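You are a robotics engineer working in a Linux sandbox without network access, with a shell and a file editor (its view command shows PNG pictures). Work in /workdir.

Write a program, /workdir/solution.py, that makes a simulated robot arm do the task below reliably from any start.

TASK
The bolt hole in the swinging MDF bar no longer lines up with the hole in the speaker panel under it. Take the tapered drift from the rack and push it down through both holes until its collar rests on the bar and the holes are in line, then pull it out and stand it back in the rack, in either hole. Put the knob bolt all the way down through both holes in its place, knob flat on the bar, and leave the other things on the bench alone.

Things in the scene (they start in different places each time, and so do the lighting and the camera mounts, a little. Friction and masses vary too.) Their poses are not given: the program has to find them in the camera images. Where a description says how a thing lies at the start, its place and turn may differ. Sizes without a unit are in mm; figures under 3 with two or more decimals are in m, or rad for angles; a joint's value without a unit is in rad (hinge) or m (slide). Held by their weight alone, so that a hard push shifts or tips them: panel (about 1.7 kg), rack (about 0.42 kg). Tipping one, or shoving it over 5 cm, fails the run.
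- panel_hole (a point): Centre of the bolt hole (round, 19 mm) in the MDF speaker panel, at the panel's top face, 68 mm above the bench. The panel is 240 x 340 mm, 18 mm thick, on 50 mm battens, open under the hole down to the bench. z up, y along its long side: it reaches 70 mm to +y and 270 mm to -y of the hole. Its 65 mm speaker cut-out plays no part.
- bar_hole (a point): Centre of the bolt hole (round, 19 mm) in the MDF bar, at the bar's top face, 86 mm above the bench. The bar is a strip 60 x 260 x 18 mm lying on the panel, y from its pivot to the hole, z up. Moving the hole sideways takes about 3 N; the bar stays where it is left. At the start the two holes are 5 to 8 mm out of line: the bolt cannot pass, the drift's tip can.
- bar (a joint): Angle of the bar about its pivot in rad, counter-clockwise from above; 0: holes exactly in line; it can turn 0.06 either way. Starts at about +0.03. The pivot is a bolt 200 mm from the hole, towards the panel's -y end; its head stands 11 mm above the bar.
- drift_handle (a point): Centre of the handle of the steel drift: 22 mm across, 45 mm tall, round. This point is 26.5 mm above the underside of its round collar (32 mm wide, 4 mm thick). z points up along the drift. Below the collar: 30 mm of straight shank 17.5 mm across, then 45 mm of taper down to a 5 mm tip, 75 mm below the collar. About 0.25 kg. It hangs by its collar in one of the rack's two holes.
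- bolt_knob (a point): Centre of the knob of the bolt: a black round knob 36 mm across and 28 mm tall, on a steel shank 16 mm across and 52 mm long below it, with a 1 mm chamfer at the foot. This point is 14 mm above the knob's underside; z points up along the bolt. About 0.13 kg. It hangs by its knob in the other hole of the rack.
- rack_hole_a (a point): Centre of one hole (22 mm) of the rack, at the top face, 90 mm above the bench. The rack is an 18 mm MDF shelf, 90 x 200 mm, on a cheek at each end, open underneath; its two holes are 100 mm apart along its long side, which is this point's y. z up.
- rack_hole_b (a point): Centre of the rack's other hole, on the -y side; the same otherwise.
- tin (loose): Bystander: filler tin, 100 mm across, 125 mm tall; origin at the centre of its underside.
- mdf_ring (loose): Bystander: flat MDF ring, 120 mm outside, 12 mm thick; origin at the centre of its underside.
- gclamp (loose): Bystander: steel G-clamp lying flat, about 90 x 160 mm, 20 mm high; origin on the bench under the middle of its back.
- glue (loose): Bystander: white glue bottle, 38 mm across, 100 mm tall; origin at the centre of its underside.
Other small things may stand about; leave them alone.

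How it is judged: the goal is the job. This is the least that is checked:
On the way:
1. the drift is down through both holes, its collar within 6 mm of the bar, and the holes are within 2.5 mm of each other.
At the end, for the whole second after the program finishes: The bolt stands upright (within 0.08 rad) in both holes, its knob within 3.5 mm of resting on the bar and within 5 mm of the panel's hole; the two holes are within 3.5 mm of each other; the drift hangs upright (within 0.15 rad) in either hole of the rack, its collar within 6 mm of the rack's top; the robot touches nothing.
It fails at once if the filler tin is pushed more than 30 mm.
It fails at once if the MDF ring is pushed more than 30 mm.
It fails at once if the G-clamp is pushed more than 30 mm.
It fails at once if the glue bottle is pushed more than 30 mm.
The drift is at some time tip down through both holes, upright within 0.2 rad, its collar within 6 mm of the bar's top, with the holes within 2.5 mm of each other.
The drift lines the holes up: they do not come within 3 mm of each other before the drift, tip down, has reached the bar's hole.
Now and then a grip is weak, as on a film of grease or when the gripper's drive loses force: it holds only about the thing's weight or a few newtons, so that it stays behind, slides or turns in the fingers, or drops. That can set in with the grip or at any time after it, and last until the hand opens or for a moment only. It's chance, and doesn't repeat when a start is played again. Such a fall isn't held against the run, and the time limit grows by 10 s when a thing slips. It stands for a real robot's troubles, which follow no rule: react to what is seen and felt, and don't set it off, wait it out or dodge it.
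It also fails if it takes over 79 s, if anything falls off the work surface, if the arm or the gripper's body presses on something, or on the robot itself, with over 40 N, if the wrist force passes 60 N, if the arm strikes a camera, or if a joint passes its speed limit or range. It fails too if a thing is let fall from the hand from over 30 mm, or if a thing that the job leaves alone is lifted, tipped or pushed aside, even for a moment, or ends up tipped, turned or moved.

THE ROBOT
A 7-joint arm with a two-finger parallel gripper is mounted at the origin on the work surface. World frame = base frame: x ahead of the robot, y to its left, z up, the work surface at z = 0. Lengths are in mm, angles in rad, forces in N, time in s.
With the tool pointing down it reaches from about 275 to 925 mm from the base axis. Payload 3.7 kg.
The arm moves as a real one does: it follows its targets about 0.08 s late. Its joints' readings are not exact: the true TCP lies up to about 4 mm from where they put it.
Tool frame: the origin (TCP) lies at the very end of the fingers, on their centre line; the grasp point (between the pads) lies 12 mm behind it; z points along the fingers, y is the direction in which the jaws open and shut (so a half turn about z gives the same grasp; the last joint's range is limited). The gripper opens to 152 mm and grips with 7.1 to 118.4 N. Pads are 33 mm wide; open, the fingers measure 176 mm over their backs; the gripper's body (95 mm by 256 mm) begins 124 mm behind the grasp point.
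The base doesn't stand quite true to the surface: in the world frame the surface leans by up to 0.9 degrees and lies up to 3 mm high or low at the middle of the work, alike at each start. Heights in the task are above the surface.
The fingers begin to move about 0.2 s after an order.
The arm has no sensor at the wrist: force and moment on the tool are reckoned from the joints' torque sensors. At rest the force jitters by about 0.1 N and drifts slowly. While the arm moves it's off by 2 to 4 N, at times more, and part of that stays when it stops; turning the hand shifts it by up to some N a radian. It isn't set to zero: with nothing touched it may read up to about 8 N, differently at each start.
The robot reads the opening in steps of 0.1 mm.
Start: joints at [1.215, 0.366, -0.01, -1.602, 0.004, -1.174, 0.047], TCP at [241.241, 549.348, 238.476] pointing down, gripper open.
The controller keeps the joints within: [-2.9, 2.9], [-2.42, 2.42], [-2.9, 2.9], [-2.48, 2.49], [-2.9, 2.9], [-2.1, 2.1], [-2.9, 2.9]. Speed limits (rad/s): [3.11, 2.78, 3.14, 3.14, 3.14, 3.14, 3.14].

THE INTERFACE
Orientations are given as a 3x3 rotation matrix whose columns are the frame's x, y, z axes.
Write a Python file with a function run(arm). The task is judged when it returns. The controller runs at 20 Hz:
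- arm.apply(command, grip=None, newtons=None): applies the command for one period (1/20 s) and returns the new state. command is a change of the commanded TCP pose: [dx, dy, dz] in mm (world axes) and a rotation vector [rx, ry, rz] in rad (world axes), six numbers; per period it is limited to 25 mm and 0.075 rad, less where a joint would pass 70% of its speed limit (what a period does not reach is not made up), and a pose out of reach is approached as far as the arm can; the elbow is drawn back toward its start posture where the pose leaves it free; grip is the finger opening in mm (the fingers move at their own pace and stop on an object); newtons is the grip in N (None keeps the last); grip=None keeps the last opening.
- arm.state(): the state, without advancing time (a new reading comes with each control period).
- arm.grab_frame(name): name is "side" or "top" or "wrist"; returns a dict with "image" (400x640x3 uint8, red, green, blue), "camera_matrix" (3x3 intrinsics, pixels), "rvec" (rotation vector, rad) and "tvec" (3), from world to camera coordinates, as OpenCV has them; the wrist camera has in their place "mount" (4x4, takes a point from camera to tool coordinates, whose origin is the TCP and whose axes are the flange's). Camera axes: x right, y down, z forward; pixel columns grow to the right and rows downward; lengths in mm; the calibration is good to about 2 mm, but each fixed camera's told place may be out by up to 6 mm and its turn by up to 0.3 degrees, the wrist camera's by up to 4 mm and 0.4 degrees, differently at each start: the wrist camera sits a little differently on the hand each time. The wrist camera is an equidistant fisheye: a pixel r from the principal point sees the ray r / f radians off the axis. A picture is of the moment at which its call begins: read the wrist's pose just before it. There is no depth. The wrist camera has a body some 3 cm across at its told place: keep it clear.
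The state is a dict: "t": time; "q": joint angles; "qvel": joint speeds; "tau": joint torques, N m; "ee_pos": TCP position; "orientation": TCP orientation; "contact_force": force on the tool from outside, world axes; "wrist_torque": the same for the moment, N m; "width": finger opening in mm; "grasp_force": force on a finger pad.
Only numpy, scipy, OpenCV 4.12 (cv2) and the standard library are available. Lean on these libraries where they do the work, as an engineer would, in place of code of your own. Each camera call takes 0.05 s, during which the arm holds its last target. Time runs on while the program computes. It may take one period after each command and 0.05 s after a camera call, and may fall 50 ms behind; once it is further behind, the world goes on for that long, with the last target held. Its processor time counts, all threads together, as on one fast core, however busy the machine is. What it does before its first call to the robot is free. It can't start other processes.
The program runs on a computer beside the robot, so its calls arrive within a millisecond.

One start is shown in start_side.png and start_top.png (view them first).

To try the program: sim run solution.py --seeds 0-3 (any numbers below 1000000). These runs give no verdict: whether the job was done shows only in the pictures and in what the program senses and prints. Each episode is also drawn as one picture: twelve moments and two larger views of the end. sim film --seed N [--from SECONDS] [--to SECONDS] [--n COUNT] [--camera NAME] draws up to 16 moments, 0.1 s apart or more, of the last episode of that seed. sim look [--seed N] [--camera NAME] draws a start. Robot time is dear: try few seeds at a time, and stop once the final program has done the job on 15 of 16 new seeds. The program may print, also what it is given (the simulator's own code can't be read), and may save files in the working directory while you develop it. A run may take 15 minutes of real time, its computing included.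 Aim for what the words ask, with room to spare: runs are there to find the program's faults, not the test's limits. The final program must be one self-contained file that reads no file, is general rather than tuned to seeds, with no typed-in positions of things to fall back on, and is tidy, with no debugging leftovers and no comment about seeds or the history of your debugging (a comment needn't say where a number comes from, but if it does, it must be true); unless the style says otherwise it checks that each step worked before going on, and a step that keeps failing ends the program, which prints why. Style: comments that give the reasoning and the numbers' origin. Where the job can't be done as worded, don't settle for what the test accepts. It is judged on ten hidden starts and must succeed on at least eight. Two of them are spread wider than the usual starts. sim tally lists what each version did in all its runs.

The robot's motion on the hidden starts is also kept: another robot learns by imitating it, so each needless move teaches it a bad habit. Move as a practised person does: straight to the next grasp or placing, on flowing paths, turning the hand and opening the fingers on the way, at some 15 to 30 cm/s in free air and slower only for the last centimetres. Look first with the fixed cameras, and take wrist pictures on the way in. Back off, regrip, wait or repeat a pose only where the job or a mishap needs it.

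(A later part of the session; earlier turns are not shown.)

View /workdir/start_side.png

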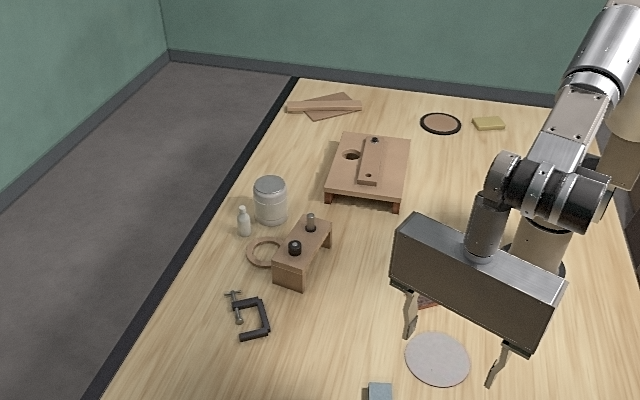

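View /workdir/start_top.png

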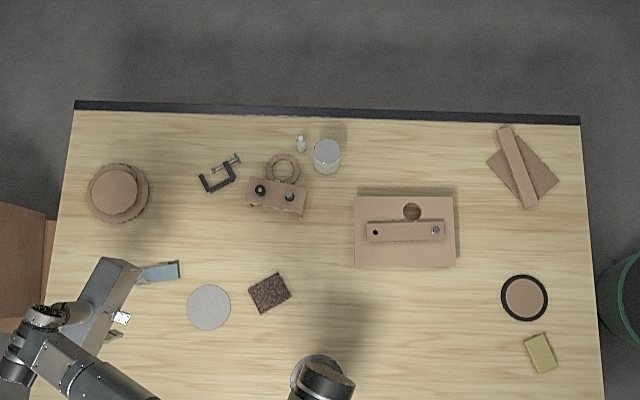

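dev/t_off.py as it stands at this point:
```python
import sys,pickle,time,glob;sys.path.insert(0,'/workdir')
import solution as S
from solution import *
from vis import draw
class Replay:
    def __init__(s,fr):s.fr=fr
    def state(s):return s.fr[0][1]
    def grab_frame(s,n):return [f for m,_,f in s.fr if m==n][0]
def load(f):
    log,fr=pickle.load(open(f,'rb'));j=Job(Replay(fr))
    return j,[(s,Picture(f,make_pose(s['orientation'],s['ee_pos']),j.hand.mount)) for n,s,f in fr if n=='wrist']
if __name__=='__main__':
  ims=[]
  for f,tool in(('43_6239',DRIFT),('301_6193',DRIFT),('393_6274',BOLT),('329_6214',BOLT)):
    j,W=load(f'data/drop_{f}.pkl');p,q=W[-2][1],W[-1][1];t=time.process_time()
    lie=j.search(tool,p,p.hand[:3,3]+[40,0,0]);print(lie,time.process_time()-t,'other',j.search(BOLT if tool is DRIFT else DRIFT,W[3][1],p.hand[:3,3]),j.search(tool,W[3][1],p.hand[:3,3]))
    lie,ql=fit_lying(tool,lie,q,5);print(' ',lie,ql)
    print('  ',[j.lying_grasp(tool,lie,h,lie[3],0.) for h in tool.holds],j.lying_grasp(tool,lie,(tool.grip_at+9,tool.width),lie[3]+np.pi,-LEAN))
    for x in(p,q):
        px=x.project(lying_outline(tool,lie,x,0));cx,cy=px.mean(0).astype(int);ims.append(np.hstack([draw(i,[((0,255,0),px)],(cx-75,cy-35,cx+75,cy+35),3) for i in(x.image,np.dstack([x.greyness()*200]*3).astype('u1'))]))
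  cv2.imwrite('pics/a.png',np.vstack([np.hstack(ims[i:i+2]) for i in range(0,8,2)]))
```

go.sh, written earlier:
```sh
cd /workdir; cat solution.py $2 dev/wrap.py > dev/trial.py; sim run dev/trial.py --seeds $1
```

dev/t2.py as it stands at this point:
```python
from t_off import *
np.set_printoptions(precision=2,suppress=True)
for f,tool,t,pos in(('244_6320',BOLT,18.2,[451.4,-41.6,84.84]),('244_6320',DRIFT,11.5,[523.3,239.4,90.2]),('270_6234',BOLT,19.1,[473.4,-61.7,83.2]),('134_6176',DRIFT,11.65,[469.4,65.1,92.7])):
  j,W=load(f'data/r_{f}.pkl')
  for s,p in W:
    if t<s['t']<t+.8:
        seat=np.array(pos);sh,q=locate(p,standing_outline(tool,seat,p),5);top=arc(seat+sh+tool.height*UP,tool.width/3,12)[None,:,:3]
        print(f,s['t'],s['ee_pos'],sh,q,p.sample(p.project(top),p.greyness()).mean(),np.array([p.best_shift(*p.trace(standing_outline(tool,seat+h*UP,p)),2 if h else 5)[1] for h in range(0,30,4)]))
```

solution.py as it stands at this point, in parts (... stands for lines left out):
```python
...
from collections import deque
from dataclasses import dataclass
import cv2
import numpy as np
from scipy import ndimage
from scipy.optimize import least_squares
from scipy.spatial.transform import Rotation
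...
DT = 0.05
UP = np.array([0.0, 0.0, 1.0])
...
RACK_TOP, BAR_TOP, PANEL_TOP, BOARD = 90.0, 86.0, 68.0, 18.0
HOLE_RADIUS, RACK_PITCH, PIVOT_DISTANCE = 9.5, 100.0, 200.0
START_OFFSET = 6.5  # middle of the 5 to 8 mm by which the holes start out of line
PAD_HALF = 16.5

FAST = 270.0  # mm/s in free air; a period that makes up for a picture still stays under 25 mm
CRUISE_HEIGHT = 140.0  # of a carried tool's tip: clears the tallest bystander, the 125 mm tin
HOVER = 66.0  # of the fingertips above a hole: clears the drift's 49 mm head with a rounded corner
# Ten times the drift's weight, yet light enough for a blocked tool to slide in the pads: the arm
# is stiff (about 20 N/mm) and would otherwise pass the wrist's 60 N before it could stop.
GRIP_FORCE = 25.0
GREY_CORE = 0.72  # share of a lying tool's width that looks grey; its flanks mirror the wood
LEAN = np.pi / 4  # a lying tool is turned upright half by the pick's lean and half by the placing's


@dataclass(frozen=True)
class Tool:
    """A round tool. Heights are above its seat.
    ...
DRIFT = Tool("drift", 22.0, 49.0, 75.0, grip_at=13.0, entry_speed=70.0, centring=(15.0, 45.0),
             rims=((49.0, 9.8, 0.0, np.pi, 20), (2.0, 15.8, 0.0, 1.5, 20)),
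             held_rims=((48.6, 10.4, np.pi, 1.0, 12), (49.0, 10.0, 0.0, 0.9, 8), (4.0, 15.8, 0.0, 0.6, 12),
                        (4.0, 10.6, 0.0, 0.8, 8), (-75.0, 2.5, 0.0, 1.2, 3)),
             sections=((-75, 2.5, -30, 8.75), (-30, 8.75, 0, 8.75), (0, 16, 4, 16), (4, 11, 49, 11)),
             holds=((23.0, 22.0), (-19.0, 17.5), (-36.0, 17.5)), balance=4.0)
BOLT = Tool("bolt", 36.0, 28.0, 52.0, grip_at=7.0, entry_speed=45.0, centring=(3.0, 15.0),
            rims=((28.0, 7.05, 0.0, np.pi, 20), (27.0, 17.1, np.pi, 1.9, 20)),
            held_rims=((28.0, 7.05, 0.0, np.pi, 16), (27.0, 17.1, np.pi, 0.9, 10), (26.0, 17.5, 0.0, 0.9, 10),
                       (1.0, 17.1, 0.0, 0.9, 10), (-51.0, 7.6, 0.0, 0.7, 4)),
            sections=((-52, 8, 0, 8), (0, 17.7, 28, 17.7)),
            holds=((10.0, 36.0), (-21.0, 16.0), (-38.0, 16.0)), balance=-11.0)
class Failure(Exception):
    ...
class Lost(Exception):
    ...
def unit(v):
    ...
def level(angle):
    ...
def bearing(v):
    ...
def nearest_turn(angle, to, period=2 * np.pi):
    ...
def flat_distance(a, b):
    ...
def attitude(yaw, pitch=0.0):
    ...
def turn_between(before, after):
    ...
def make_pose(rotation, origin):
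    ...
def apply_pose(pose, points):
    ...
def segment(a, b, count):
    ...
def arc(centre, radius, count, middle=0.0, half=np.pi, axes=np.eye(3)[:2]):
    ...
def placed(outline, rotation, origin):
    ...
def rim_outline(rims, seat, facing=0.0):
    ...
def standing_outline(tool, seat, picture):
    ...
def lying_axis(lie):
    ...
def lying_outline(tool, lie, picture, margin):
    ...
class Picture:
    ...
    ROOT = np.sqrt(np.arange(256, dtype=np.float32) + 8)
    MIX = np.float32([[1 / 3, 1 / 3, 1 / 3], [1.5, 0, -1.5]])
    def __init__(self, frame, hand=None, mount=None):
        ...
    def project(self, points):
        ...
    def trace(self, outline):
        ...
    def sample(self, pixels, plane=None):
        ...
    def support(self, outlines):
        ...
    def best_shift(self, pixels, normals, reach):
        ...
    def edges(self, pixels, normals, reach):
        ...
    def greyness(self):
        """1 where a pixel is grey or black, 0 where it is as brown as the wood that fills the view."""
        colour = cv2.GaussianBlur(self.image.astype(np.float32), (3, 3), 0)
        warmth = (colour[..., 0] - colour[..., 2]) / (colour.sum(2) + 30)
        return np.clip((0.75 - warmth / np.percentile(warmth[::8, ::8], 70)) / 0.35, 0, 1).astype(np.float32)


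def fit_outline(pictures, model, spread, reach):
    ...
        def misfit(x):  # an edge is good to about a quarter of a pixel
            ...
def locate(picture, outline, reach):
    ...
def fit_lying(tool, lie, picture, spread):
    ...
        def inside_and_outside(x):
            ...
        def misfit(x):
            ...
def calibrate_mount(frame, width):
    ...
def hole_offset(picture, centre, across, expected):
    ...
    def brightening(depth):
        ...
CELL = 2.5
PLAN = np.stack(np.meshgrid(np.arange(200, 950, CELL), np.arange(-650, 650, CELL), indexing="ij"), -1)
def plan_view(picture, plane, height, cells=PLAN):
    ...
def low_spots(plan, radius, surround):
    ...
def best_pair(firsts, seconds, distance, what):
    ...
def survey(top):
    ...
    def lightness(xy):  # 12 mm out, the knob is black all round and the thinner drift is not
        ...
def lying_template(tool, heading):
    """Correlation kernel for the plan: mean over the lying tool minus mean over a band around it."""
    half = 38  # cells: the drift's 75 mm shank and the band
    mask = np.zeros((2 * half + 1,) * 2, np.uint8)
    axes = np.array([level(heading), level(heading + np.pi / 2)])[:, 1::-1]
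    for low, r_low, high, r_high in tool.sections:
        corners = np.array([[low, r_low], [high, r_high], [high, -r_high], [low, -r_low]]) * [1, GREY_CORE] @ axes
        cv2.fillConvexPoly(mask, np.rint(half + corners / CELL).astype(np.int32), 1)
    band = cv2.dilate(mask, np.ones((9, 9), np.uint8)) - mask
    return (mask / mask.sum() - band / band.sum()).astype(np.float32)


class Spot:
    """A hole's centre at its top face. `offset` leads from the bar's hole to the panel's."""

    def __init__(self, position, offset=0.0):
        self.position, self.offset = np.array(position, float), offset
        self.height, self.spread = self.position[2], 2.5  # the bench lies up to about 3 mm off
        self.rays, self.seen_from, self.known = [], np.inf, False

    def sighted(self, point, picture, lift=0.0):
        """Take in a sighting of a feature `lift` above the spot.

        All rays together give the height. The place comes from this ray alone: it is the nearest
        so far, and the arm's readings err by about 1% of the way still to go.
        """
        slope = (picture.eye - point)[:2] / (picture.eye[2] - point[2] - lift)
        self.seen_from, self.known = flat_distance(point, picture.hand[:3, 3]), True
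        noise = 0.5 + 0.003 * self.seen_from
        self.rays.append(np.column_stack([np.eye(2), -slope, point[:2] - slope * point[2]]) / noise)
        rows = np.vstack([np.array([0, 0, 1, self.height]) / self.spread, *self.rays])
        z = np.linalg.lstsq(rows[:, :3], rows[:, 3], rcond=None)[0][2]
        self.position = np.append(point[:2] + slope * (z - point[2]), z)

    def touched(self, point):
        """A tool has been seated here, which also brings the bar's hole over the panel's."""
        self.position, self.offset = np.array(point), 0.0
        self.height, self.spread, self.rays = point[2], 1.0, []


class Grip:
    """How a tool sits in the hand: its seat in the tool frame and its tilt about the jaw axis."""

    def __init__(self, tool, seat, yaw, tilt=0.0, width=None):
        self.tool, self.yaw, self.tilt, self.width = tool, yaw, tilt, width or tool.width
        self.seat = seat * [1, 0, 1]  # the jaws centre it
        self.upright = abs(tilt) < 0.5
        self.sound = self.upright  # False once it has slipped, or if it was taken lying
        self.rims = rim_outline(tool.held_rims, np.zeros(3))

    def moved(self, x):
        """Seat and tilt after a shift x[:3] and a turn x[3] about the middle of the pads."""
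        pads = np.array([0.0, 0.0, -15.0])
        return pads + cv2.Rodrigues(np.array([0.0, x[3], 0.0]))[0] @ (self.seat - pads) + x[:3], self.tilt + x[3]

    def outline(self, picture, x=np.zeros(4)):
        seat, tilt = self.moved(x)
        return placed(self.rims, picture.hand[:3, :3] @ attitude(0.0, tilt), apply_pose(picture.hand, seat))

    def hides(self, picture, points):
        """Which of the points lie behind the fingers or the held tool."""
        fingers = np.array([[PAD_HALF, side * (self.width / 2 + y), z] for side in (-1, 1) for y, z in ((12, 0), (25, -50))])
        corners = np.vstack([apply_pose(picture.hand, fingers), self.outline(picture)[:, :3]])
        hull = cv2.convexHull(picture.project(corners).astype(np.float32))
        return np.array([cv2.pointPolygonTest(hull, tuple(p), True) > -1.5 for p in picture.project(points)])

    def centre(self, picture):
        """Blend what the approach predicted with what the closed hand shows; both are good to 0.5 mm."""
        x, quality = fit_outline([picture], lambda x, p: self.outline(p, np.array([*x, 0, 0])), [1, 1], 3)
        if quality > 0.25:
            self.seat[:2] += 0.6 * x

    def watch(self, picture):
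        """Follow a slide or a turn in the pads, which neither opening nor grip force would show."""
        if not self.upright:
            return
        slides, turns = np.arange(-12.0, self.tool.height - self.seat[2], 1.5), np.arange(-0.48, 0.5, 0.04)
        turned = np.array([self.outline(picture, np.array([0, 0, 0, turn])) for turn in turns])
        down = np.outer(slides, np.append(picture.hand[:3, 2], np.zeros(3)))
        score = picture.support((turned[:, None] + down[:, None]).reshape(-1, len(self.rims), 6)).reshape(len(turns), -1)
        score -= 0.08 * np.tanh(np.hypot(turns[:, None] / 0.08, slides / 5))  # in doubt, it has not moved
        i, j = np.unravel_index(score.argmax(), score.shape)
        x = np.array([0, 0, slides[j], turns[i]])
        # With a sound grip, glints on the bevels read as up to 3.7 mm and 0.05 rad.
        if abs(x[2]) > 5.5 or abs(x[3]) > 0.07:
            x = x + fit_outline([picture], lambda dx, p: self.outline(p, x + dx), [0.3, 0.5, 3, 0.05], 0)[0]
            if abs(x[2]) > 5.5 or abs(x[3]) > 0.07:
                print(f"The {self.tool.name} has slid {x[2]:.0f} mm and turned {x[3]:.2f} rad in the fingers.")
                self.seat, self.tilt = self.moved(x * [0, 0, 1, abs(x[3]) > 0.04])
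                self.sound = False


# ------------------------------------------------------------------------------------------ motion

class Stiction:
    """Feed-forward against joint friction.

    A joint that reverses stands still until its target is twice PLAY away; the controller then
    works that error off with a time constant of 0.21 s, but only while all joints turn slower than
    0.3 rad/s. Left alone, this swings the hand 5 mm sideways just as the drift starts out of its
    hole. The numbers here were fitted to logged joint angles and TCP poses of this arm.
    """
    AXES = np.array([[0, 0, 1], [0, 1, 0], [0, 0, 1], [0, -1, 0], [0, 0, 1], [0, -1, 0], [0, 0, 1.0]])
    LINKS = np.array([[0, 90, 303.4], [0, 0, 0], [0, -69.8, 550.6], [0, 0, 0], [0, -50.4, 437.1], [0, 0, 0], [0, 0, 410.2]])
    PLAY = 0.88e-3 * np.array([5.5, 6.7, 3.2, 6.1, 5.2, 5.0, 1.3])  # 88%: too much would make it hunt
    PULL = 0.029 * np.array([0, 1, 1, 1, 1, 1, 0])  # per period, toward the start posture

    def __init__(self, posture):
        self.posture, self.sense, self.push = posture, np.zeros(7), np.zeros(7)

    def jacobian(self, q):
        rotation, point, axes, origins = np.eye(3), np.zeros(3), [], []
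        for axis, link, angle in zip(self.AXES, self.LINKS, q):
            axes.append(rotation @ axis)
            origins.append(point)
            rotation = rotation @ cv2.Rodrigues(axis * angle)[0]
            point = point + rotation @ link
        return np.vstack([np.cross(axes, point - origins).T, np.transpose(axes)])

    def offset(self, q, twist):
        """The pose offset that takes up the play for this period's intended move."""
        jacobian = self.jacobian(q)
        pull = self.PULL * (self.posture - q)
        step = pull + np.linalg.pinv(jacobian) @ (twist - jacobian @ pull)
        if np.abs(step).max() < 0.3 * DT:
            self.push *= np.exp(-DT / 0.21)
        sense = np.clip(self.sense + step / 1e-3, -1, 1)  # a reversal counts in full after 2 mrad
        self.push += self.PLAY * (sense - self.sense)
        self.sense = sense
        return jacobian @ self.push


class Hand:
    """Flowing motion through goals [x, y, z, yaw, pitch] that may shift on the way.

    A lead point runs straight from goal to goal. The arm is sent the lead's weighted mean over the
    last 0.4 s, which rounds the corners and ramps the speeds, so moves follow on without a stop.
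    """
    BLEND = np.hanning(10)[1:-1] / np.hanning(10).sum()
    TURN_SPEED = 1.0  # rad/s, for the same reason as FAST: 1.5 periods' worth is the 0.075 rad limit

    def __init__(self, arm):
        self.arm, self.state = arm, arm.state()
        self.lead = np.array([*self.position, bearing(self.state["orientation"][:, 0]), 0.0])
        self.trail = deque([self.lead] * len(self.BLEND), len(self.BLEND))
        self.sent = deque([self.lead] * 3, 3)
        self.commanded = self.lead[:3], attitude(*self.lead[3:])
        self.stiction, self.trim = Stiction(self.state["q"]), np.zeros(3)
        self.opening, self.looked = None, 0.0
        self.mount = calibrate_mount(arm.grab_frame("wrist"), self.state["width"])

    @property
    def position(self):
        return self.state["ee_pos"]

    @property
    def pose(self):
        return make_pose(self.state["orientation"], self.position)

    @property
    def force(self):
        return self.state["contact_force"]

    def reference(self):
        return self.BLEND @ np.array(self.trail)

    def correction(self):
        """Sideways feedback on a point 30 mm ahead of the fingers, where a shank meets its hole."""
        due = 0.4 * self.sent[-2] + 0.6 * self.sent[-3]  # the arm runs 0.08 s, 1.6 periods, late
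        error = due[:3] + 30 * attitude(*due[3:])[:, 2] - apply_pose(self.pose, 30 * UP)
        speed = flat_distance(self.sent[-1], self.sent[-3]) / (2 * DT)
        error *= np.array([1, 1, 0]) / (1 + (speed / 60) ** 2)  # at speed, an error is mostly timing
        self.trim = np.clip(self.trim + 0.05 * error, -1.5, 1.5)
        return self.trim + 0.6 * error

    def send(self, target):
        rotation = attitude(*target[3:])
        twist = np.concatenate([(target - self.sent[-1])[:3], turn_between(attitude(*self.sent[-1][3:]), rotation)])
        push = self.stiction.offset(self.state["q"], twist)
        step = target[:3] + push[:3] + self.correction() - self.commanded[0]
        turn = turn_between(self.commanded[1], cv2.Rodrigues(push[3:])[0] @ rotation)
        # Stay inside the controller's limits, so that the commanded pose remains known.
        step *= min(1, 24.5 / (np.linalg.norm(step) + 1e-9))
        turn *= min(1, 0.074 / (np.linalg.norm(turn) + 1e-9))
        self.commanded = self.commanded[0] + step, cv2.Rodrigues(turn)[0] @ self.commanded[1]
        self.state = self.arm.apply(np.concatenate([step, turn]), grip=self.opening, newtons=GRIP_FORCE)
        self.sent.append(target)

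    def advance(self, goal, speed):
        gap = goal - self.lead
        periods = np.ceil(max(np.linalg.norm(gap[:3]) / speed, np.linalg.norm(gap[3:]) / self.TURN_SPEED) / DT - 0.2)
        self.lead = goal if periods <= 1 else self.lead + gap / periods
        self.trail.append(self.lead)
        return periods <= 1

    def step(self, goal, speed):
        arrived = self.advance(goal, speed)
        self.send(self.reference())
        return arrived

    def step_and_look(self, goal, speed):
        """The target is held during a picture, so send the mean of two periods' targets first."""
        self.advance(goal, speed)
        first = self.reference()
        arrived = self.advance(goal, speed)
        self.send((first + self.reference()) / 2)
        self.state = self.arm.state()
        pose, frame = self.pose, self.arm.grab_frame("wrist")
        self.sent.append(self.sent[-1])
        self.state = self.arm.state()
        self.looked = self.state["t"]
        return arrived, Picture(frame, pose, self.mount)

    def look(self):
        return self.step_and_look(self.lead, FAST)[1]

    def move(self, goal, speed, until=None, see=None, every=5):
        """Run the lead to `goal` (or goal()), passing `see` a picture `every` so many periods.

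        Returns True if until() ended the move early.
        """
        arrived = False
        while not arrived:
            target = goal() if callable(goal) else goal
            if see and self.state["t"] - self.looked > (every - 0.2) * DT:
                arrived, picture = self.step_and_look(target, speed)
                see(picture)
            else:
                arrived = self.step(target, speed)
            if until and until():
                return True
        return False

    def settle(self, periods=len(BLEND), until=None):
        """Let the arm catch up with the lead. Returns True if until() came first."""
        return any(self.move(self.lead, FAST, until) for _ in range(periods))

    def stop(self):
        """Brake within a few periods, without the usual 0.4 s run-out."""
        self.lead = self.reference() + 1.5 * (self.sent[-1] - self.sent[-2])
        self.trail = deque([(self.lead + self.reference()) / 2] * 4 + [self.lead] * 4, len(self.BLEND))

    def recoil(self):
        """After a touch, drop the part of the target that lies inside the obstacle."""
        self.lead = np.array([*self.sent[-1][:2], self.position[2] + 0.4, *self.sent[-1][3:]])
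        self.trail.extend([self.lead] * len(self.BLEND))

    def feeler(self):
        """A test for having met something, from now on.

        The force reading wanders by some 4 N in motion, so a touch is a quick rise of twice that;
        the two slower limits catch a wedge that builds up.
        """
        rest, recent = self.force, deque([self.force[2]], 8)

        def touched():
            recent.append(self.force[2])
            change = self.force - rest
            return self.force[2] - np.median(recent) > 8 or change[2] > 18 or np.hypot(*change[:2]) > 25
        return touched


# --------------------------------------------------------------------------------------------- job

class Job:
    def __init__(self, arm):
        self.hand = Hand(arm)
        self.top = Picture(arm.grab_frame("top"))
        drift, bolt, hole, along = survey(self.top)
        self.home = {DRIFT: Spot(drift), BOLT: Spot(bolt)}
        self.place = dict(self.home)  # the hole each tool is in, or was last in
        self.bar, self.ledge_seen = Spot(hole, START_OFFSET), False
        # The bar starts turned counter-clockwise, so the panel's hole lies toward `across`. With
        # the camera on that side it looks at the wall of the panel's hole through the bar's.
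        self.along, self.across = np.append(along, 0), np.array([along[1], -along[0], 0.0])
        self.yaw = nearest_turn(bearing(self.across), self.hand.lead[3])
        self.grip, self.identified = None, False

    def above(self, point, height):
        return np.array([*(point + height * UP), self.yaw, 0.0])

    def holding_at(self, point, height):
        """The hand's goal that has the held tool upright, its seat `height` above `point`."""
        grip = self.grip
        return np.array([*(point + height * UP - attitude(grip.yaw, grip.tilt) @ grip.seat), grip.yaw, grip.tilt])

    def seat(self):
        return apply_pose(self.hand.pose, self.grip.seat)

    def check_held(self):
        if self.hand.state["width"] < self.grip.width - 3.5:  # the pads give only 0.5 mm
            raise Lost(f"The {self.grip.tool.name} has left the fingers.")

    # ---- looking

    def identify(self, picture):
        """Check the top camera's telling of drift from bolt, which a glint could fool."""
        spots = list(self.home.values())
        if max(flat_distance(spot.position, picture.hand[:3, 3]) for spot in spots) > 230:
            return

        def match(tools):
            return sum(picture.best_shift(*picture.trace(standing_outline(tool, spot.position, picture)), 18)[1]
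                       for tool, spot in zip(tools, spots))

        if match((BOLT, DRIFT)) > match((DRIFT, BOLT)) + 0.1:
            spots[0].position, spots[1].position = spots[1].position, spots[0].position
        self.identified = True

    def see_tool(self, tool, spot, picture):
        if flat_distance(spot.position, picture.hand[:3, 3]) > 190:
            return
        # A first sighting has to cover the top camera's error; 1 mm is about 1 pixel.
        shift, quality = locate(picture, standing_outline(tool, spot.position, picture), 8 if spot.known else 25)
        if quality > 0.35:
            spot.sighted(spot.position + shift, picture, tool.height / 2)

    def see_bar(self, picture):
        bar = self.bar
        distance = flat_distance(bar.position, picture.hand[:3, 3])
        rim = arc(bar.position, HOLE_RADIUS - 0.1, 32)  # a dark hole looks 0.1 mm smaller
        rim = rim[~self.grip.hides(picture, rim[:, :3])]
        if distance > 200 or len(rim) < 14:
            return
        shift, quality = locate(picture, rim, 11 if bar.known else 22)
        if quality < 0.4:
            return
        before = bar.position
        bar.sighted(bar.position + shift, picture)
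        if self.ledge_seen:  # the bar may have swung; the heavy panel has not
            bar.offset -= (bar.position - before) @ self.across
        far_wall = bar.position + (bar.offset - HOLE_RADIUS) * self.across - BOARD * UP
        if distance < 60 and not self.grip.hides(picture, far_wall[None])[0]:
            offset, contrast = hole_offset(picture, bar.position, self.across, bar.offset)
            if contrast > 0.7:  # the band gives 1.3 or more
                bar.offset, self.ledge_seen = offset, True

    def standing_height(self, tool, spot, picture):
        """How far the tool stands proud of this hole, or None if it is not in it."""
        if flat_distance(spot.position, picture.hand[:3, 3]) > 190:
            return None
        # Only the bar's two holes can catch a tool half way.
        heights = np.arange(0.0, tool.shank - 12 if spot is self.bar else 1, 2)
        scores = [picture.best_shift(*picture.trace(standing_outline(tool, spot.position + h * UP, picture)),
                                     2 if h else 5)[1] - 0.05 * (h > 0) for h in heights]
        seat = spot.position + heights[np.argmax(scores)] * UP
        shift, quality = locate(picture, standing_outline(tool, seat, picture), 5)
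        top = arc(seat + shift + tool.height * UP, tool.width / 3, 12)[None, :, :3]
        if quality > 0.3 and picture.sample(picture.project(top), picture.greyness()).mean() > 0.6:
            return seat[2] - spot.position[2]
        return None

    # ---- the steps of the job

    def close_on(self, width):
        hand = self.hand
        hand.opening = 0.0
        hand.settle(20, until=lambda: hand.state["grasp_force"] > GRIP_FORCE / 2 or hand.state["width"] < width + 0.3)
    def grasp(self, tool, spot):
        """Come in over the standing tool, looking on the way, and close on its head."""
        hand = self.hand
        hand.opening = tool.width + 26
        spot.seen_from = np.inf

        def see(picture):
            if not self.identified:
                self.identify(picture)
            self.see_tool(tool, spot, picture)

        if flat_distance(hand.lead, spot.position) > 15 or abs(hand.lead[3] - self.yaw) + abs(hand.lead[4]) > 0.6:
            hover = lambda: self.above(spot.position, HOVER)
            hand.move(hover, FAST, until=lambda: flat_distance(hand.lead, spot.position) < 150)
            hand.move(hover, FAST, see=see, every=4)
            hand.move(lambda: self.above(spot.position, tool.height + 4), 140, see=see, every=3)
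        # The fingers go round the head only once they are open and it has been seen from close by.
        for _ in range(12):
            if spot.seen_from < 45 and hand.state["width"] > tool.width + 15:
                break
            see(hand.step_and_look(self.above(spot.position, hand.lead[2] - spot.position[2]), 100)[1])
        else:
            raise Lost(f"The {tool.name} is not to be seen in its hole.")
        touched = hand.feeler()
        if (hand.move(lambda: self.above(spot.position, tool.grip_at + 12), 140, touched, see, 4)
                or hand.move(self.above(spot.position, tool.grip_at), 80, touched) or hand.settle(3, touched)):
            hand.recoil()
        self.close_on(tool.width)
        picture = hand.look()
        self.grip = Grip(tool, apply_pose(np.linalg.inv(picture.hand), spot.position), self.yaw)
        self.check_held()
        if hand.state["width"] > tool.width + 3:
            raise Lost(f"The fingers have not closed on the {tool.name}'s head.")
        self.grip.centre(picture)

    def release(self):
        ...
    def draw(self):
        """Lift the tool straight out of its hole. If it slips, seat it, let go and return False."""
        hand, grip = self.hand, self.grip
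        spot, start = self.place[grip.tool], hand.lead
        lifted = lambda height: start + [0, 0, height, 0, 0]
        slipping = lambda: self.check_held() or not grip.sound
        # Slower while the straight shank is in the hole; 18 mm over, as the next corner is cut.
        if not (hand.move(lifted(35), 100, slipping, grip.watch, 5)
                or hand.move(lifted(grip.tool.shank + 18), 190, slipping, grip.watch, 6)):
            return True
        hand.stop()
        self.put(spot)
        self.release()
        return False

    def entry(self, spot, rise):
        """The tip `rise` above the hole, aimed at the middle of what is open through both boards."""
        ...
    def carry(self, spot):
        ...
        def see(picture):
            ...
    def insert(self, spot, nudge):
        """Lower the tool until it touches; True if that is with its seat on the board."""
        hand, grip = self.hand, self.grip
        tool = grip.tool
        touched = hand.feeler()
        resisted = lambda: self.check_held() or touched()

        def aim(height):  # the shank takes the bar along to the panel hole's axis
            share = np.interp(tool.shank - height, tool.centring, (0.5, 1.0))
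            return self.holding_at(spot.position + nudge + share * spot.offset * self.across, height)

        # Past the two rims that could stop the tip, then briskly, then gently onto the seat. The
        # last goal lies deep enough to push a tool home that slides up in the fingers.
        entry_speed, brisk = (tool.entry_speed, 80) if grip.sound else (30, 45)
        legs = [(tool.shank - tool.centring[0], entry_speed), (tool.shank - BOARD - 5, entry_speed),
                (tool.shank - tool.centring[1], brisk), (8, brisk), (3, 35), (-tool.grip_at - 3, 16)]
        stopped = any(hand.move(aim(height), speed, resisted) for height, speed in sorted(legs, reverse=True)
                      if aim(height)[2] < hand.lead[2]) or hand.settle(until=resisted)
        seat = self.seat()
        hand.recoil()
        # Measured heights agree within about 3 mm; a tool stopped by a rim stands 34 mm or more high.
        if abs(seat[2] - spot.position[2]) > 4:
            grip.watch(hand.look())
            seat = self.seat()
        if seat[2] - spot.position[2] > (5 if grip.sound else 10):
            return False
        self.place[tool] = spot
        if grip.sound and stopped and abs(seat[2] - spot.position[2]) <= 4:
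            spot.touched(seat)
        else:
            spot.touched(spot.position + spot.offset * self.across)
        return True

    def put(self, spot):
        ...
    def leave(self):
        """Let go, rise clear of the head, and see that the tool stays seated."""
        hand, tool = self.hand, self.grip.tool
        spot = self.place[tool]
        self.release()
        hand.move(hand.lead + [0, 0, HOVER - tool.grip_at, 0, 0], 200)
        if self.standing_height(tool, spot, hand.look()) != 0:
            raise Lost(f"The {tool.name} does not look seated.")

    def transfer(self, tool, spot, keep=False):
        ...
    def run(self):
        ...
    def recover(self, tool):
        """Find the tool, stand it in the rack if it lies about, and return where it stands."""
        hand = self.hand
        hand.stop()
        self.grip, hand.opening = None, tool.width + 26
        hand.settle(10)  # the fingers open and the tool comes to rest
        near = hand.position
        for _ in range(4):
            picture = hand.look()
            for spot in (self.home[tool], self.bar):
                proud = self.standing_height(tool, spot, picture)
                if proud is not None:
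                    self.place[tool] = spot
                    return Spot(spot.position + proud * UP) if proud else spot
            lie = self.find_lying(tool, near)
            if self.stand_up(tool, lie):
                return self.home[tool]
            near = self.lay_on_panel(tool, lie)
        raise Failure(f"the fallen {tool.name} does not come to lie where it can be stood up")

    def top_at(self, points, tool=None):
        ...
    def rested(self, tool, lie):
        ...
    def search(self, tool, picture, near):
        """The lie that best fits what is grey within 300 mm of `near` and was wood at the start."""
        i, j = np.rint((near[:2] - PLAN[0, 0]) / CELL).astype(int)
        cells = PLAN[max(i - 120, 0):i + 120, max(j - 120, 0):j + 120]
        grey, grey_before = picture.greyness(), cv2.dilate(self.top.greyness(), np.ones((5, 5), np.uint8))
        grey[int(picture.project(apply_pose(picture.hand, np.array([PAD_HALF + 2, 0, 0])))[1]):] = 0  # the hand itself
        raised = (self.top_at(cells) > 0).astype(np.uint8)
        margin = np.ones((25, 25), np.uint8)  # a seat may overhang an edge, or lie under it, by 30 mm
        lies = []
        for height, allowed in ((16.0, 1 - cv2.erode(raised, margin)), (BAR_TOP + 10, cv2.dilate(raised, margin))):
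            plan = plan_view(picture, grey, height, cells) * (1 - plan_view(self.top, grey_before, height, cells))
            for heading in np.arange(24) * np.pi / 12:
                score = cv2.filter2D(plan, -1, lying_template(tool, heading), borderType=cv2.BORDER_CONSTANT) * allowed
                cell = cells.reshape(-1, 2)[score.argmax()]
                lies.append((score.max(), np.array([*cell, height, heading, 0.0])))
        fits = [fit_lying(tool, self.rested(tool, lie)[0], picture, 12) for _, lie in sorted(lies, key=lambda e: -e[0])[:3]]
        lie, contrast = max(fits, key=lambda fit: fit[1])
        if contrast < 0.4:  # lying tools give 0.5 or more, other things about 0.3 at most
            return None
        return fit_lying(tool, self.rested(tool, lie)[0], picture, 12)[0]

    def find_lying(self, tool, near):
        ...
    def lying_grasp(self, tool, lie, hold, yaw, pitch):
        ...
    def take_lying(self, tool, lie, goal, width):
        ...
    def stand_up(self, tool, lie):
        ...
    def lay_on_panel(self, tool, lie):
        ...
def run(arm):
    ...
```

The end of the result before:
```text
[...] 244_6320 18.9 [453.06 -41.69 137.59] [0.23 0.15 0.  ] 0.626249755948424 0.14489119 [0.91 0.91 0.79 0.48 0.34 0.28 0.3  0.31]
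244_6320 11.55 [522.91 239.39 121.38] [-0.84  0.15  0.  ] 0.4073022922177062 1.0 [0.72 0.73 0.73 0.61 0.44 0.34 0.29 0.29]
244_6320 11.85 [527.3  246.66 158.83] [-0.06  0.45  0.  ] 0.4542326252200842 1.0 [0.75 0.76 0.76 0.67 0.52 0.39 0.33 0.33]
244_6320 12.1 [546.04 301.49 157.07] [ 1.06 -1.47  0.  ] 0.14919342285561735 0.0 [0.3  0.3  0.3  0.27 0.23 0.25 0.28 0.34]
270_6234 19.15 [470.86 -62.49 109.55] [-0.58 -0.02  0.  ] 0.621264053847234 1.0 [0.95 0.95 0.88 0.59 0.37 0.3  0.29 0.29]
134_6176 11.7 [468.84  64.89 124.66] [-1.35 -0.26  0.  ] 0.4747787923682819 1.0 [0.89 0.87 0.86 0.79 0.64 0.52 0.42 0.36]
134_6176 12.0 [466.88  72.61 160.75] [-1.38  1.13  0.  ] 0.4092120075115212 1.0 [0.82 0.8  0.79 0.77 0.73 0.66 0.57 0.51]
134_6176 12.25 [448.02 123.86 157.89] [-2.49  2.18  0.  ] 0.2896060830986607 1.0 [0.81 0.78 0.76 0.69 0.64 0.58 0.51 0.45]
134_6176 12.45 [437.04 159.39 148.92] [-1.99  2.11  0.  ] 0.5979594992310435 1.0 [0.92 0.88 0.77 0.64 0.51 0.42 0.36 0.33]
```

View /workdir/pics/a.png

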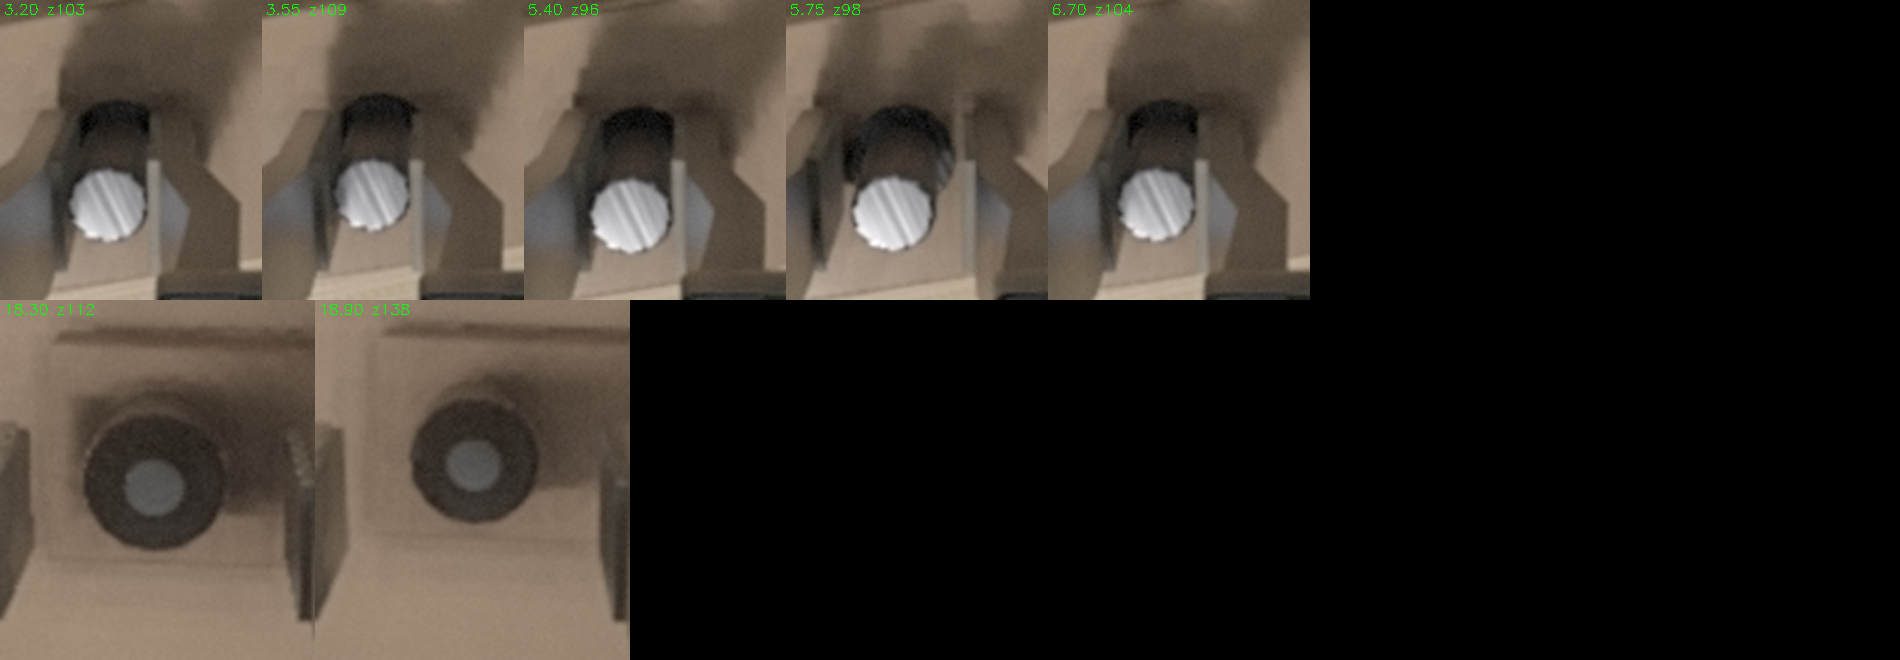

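```bash
cd /workdir; python3 - <<'E'
s=open('solution.py').read()
def rep(a,b):
    global s
    assert a in s,a
    s=s.replace(a,b)
rep("np.clip((0.75 - warmth / np.percentile(warmth[::8, ::8], 70)) / 0.35","np.clip((0.82 - warmth / np.percentile(warmth[::8, ::8], 70)) / 0.4")
rep("GREY_CORE = 0.72","GREY_CORE = 0.75")
a=s.index("        seat = spot.position + heights[np.argmax");b=s.index("    # ---- the steps of the job")
s=s[:a]+'''        proud = heights[np.argmax(scores)]
        top = arc(spot.position + (proud + tool.height) * UP, 4, 8)[None, :, :3]  # steel on both tools
        grey = picture.sample(picture.project(top), picture.greyness()).mean()
        # A standing tool scores 0.7 to 0.95, an empty hole about 0.3.
        return proud if max(scores) + 0.2 * grey > 0.65 else None

'''+s[b:]
rep('''        if self.standing_height(tool, spot, hand.look()) != 0:''','''        proud = self.standing_height(tool, spot, hand.look())
        if proud is None or proud > 10:  # from above, heights are told only this roughly''')
rep('''        if self.hand.state["width"] < self.grip.width - 3.5:  # the pads give only 0.5 mm
            raise Lost(f"The {self.grip.tool.name} has left the fingers.")
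''','''        state, grip = self.hand.state, self.grip
        if state["width"] < grip.width - 3.5:  # the pads give only 0.5 mm
            raise Lost(f"The {grip.tool.name} has left the fingers.")
        if grip.sound and state["grasp_force"] < 0.6 * GRIP_FORCE:
            print(f"The grip on the {grip.tool.name} has gone slack.")
            grip.sound = False
''')
rep('''        hand.stop()
        self.put(spot)
        self.release()''','''        hand.stop()
        touched = hand.feeler()
        if hand.move(lifted(10), 60, touched) or hand.move(start, 30, touched) or hand.settle(5, touched):
            hand.recoil()
            if hand.position[2] - start[2] > grip.tool.height - grip.tool.grip_at:  # more than it can have slid
                self.put(spot)
        self.release()''')
rep('''        if (hand.move(lambda: self.above(spot.position, tool.grip_at + 12), 140, touched, see, 4)''','''        slow_from = min(tool.grip_at + 12, hand.lead[2] - spot.position[2])
        if (hand.move(lambda: self.above(spot.position, slow_from), 140, touched, see, 4)''')
rep("def sighted(self, point, picture, lift=0.0):","def sighted(self, point, picture, lift=0.0, blur=1.0):")
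rep("a feature `lift` above the spot.","a feature `lift` above the spot, `blur` times as vague as a hole.")
rep("noise = 0.5 + 0.003 * self.seen_from","noise = blur * (0.5 + 0.003 * self.seen_from)")
rep('''            spot.sighted(spot.position + shift, picture, tool.height / 2)''','''            # Glints on the drift's bevel shift its outline by up to 1 mm; the knob's cap is crisp.
            spot.sighted(spot.position + shift, picture, tool.height / 2, 3.0 if tool is DRIFT else 1.0)''')
rep('''        self.position, self.offset = np.array(point), 0.0
        self.height, self.spread, self.rays = point[2], 1.0, []''','''        self.position, self.offset = np.append(point[:2], self.position[2]), 0.0
        self.height, self.spread, self.rays = self.position[2], 1.0, []''')
rep('''        if grip.sound and stopped and abs(seat[2] - spot.position[2]) <= 4:
            spot.touched(seat)
        else:
            spot.touched(spot.position + spot.offset * self.across)
''','''        spot.touched(seat if grip.sound else spot.position + spot.offset * self.across)
''')
rep('''        stopped = any(hand.move(aim(height), speed, resisted) for height, speed in sorted(legs, reverse=True)
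                      if aim(height)[2] < hand.lead[2]) or hand.settle(until=resisted)
''','''        if not any(hand.move(aim(height), speed, resisted) for height, speed in sorted(legs, reverse=True)
                   if aim(height)[2] < hand.lead[2]):
            hand.settle(until=resisted)
''')
rep('''        lie, contrast = max(fits, key=lambda fit: fit[1])
''','''        # From above, lying flat and leaning on an edge look alike; flat is the likelier.
        lie, contrast = max(fits, key=lambda fit: fit[1] + 0.08 * self.rested(tool, fit[0])[1])
''')
rep('''            for heading in np.arange(24) * np.pi / 12:
                score = cv2.filter2D(plan, -1, lying_template(tool, heading), borderType=cv2.BORDER_CONSTANT) * allowed
                cell = cells.reshape(-1, 2)[score.argmax()]
                lies.append((score.max(), np.array([*cell, height, heading, 0.0])))
        fits = [fit_lying(tool, self.rested(tool, lie)[0], picture, 12) for _, lie in sorted(lies, key=lambda e: -e[0])[:3]]
''','''            headings = np.arange(24) * np.pi / 12
            scores = np.array([cv2.filter2D(plan, -1, lying_template(tool, heading), borderType=cv2.BORDER_CONSTANT) * allowed
                               for heading in headings])
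            k, row, column = np.unravel_index(scores.argmax(), scores.shape)
            lie = np.array([*cells[row, column], height, headings[k], 0.0])
            fits.append(fit_lying(tool, self.rested(tool, lie)[0], picture, 12))
''')
rep("        lies = []\n","        fits = []\n")
open('solution.py','w').write(s)
E
python3 dev/t_off.py
cat > dev/t2.py <<'E'
from t_off import *
np.set_printoptions(precision=2,suppress=True)
for f,pos in(('244_6320',[451.4,-41.6,85]),('270_6234',[473.4,-61.7,85]),('134_6176',[446,-239.5,85]),('263_6036',[549.8,-170.4,85])):
  j,W=load(f'data/r_{f}.pkl');j.bar.position=np.array(pos,float)
  print(f,[(round(s['t'],1),round(s['width']),j.standing_height(DRIFT,j.bar,p),j.standing_height(BOLT,j.bar,p)) for s,p in W if 25<flat_distance(pos,s['ee_pos'])<190 or (s['width']>45 and flat_distance(pos,s['ee_pos'])<25)])
E
python3 dev/t2.py
cat > dev/f_drop.py <<'E'

# open the fingers part way along a carry: PLAN maps bar x -> (tool, from-bar?, fraction)
_done=[]
def _fault(rec,grip,newtons):
    j=_job[0]
    tool,back,frac=PLAN[min(PLAN,key=lambda x:abs(x-j.bar.position[0]))]
    t=j.hand.state['t']
    if not _done and j.grip and j.grip.tool is tool and (j.place[tool] is j.bar)==back:
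        a=j.place[tool].position;b=(j.home[tool] if back else j.bar).position
        if flat_distance(j.hand.position,a)>frac*flat_distance(a,b):_done.append(t);print('%.2f inject'%t)
    if _done and t<_done[0]+.24:return tool.width+3,newtons
    return grip,newtons
PLAN={547:(DRIFT,False,.25),590:(DRIFT,False,.65),495:(BOLT,False,.3),472:(BOLT,False,.6)}
E
bash dev/go.sh 1-2 "dev/f_log.py dev/f_drop.py"
```

```text
[545.42 -61.3   16.4    4.79  -0.1 ] 0.915254878 other None None
  [544.11 -60.44  16.4    4.78  -0.1 ] 0.5864081833731432
   [None, array([542.76, -41.58,  11.29,   4.78,   0.  ]), array([541.56, -24.71,  12.98,   4.78,   0.  ])] None
[626.42 -94.12 102.44   4.93  -0.11] 0.9225341059999996 other None None
  [625.29 -92.39 102.44   4.92  -0.11] 0.6503425378719625
   [array([ 630.01, -114.76,   92.93,    4.92,    0.  ]), array([621.4 , -73.91,  97.52,   4.92,   0.  ]), array([617.91, -57.38,  99.38,   4.92,   0.  ])] [ 629.8  -113.79  100.67    8.06   -0.79]
[546.9   28.13  17.7    4.3    0.18] 0.5720662710000006 other None None
  [545.52  27.43  17.7    4.29   0.18] 0.6733251902113357
   [array([541.47,  18.46,  12.47,   4.29,   0.  ]), array([554.01,  46.27,   6.98,   4.29,   0.  ]), array([560.88,  61.53,   3.97,   4.29,   0.  ])] None
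[ 479.39 -116.36  103.7     4.45    0.49] 0.6317596070000011 other None None
  [ 478.04 -116.67  103.7     4.43    0.49] 0.5986248505602132
   [array([ 475.58, -125.16,  101.38,    4.43,    0.  ]), array([483.21, -98.85,  89.  ,   4.43,   0.  ]), None] [ 474.1  -130.25  104.19    7.57   -0.79]
244_6320 [(4.5, 21, None, None), (4.8, 21, None, None), (8.2, 21, None, None), (8.6, 21, None, None), (14.8, 35, None, None), (15.1, 35, None, None), (15.3, 35, None, None), (18.3, 62, None, np.float64(0.0)), (18.9, 62, np.float64(0.0), np.float64(0.0)), (19.8, 62, np.float64(38.0), np.float64(0.0)), (20.8, 62, np.float64(0.0), np.float64(0.0)), (22.6, 62, np.float64(0.0), np.float64(0.0))]
270_6234 [(5.0, 21, None, None), (5.3, 21, None, None), (8.9, 21, None, None), (15.8, 35, None, None), (16.1, 35, None, None), (19.1, 62, np.float64(0.0), np.float64(0.0))]
134_6176 [(5.0, 21, None, None), (5.2, 21, None, None), (8.4, 21, None, None), (8.8, 21, None, None), (15.1, 35, None, None), (15.4, 35, None, None), (15.7, 35, None, None), (18.4, 62, None, np.float64(0.0))]
263_6036 [(8.4, 21, None, None), (8.7, 21, None, None), (12.2, 21, None, None), (19.1, 35, None, None), (19.3, 35, None, None), (21.9, 62, np.float64(0.0), np.float64(0.0))]
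seed 1: stopped at 0.10 s: the program stopped with an error, or used up its computing time (0.1 s)
  peaks (forces smoothed over 0.04 s; joint_speed as a share of its limit): {'wrist_N': 0.02, 'joint_speed': 0.0}
  printed:
    Traceback (most recent call last):
      File "/workdir/dev/trial.py", line 1178, in run
        try: _run(r)
             ~~~~^^^
      File "/workdir/dev/trial.py", line 1129, in run
        Job(arm).run()
        ~~~^^^^^
      File "/workdir/dev/trial.py", line 1144, in _init
        def _init(self,arm):_job.append(self);_ji(self,arm);print('layout',self.bar.position,self.home[DRIFT].position,self.home[BOLT].position)
                                              ~~~^^^^^^^^^^
      File "/workdir/dev/trial.py", line 654, in __init__
        drift, bolt, hole, along = survey(self.top)
                                   ~~~~~~^^^^^^^^^^
      File "/workdir/dev/trial.py", line 372, in survey
        hole, pivot = best_pair(low_spots(plan_view(top, brightness, BAR_TOP), 8, 18),
                                ~~~~~~~~~^^^^^^^^^^^^^^^^^^^^^^^^^^^^^^^^^^^^^^^^^^^^
      File "/workdir/dev/trial.py", line 354, in low_spots
        return sorted(zip(score[peaks], PLAN[peaks]), key=lambda spot: -spot[0])[:12]
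                                        ~~~~^^^^^^^
    TypeError: unhashable type: 'numpy.ndarray'
    /workdir/data/r_301_6193.pkl
seed 2: stopped at 0.10 s: the program stopped with an error, or used up its computing time (0.1 s)
  peaks (forces smoothed over 0.04 s; joint_speed as a share of its limit): {'wrist_N': 0.02, 'joint_speed': 0.0}
  printed:
    Traceback (most recent call last):
      File "/workdir/dev/trial.py", line 1178, in run
        try: _run(r)
             ~~~~^^^
      File "/workdir/dev/trial.py", line 1129, in run
        Job(arm).run()
        ~~~^^^^^
      File "/workdir/dev/trial.py", line 1144, in _init
        def _init(self,arm):_job.append(self);_ji(self,arm);print('layout',self.bar.position,self.home[DRIFT].position,self.home[BOLT].position)
                                              ~~~^^^^^^^^^^
      File "/workdir/dev/trial.py", line 654, in __init__
        drift, bolt, hole, along = survey(self.top)
                                   ~~~~~~^^^^^^^^^^
      File "/workdir/dev/trial.py", line 372, in survey
        hole, pivot = best_pair(low_spots(plan_view(top, brightness, BAR_TOP), 8, 18),
                                ~~~~~~~~~^^^^^^^^^^^^^^^^^^^^^^^^^^^^^^^^^^^^^^^^^^^^
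      File "/workdir/dev/trial.py", line 354, in low_spots
        return sorted(zip(score[peaks], PLAN[peaks]), key=lambda spot: -spot[0])[:12]
                                        ~~~~^^^^^^^
    TypeError: unhashable type: 'numpy.ndarray'
    /workdir/data/r_393_6274.pkl
2 run
```

```bash
cd /workdir; sed -i 's/PLAN/_DROPS/g' dev/f_drop.py; wc solution.py; bash dev/go.sh 1-2 "dev/f_log.py dev/f_drop.py"
```

```text
 1131  7427 58582 solution.py
seed 1: ran (57.15 s, 1.8 s of it while the program computed)
  peaks (forces smoothed over 0.04 s; joint_speed as a share of its limit): {'wrist_N': 17.15, 'joint_speed': 0.61}
  printed:
    layout [587.5 -55.   86. ] [602.33 332.22  90.  ] [605. 235.  90.]
    2.95 grasp  drift [609.59 327.96  89.89] n=3 seat [ 0.31  0.16 13.6 ]
    5.00 inject
    The grip on the drift has gone slack.
    The drift has slid 27 mm and turned 0.11 rad in the fingers.
    5.50 carry  [594.3  -65.65  84.34] off 6.5 ledge False from 22
    The drift has left the fingers.
    6.15 standing_height  
    6.15 standing_height  
    6.85 search  
    8.20 search [361.66 -81.63  14.78   1.81  -0.11] 
    8.20 stand_up False 
    The drift has left the fingers.
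    13.43 standing_height  
    13.43 standing_height  
    14.97 search [ 368.07 -104.     14.78    4.92   -0.11] 
    14.97 stand_up False 
    18.57 take_lying  [-22.92  -0.    -8.82] -1.68 w 21.6 [ 371.26 -125.09    5.96]
    22.77 lay_on_panel [ 554.33 -174.76   84.34] 
    22.87 standing_height  
    22.87 standing_height  
    24.07 search [ 548.34 -155.95   82.78    5.05   -0.11] 
    29.85 take_lying  [15.68 -0.   16.09] 0.90 w 21.3 [ 553.53 -173.43   83.09]
    36.40 insert True [610.32 327.3   86.56] F [-1.11  3.15  8.04] nudge [0. 0. 0.]
    38.95 stand_up True 
    40.30 grasp  drift [609.4  329.39  89.89] n=2 seat [ 0.29  0.1  13.41]
    42.85 carry  [594.81 -65.64  84.04] off 6.1 ledge True from 14
    44.60 insert True [600.78 -63.55  85.  ] F [-4.56 -4.06 13.24] nudge [0. 0. 0.]
    47.05 carry  [609.4  329.39  89.89] off 0.0 ledge True from inf
    48.85 insert True [609.47 329.27  89.89] F [-2.83 -3.64  7.15] nudge [0. 0. 0.]
    49.50 standing_height 0.0 
    51.15 grasp  bolt [612.67 227.8   89.16] n=2 seat [-0.18 -0.12  6.57]
    53.15 carry  [599.2  -63.96  83.94] off 1.6 ledge True from 11
    54.80 insert True [601.1  -63.44  84.51] F [-3.9  -1.62 15.9 ] nudge [0. 0. 0.]
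    55.45 standing_height 0.0 
    Done: the bolt is seated through both holes and the drift is back in the rack.
    /workdir/data/r_301_6193.pkl
seed 2: ran (51.09 s, 0.94 s of it while the program computed)
  peaks (forces smoothed over 0.04 s; joint_speed as a share of its limit): {'wrist_N': 43.84, 'joint_speed': 0.38}
  printed:
    layout [495. -95.  86.] [639.62 171.23  90.  ] [652.5 270.   90. ]
    3.35 grasp  drift [638.8  175.22  90.28] n=3 seat [-0.11  0.08 13.39]
    5.55 carry  [489.63 -96.98  86.09] off 7.1 ledge True from 18
    7.35 insert True [497.24 -98.67  86.33] F [-5.44  2.67 16.27] nudge [0. 0. 0.]
    9.55 carry  [638.8  175.22  90.28] off 0.0 ledge True from inf
    11.35 insert True [638.9  174.93  90.29] F [-3.14 -1.86  7.62] nudge [0. 0. 0.]
    12.00 standing_height 0.0 
    13.55 grasp  bolt [652.59 276.24  89.22] n=2 seat [-0.42 -0.09  6.83]
    14.90 inject
    The grip on the bolt has gone slack.
    The bolt has slid 21 mm and turned -0.04 rad in the fingers.
    The bolt has left the fingers.
    16.05 standing_height  
    16.05 standing_height  
    16.65 search [540.58  11.34  17.79   4.3    0.18] 
    16.65 stand_up False 
    21.02 take_lying  [ 8.76 -0.   -4.37] 1.39 w 35.6 [536.48   1.21  13.42]
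    24.87 lay_on_panel [ 397.47 -165.68   86.09] 
    24.97 standing_height  
    24.97 standing_height  
    26.12 search [ 402.27 -156.31   85.79    4.45    0.18] 
    29.44 take_lying  [13.06 -0.    9.22] 0.61 w 35.6 [ 399.75 -158.26   83.08]
    33.89 insert False [654.44 276.46 126.99] F [0.17 1.46 9.55] nudge [0. 0. 0.]
    The bolt was stopped 38 mm short; trying again.
    35.44 insert False [648.76 273.4  127.38] F [1.77 0.61 7.43] nudge [-3.9  -2.25  0.  ]
    The bolt was stopped 38 mm short; trying again.
    37.04 insert False [656.49 278.11 127.75] F [-0.57  0.61  8.87] nudge [3.9  2.25 0.  ]
    The bolt was stopped 39 mm short; trying again.
    40.14 insert True [652.69 271.76  84.79] F [-3.27  4.09  6.1 ] nudge [ 0.  -4.5  0. ]
    43.04 stand_up True 
    44.44 grasp  bolt [653.6  272.19  89.23] n=2 seat [-0.33 -0.28  7.27]
    46.99 carry  [496.47 -98.19  86.21] off 0.6 ledge True from 5
    48.74 insert True [497.15 -98.46  85.09] F [-3.7   0.63 19.95] nudge [0. 0. 0.]
    49.39 standing_height 0.0 
    Done: the bolt is seated through both holes and the drift is back in the rack.
    /workdir/data/r_393_6274.pkl
seed 1 drawn, picture: /workdir/pics/film_39_1.png
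seed 2 drawn, picture: /workdir/pics/film_39_2.png
2 run
```

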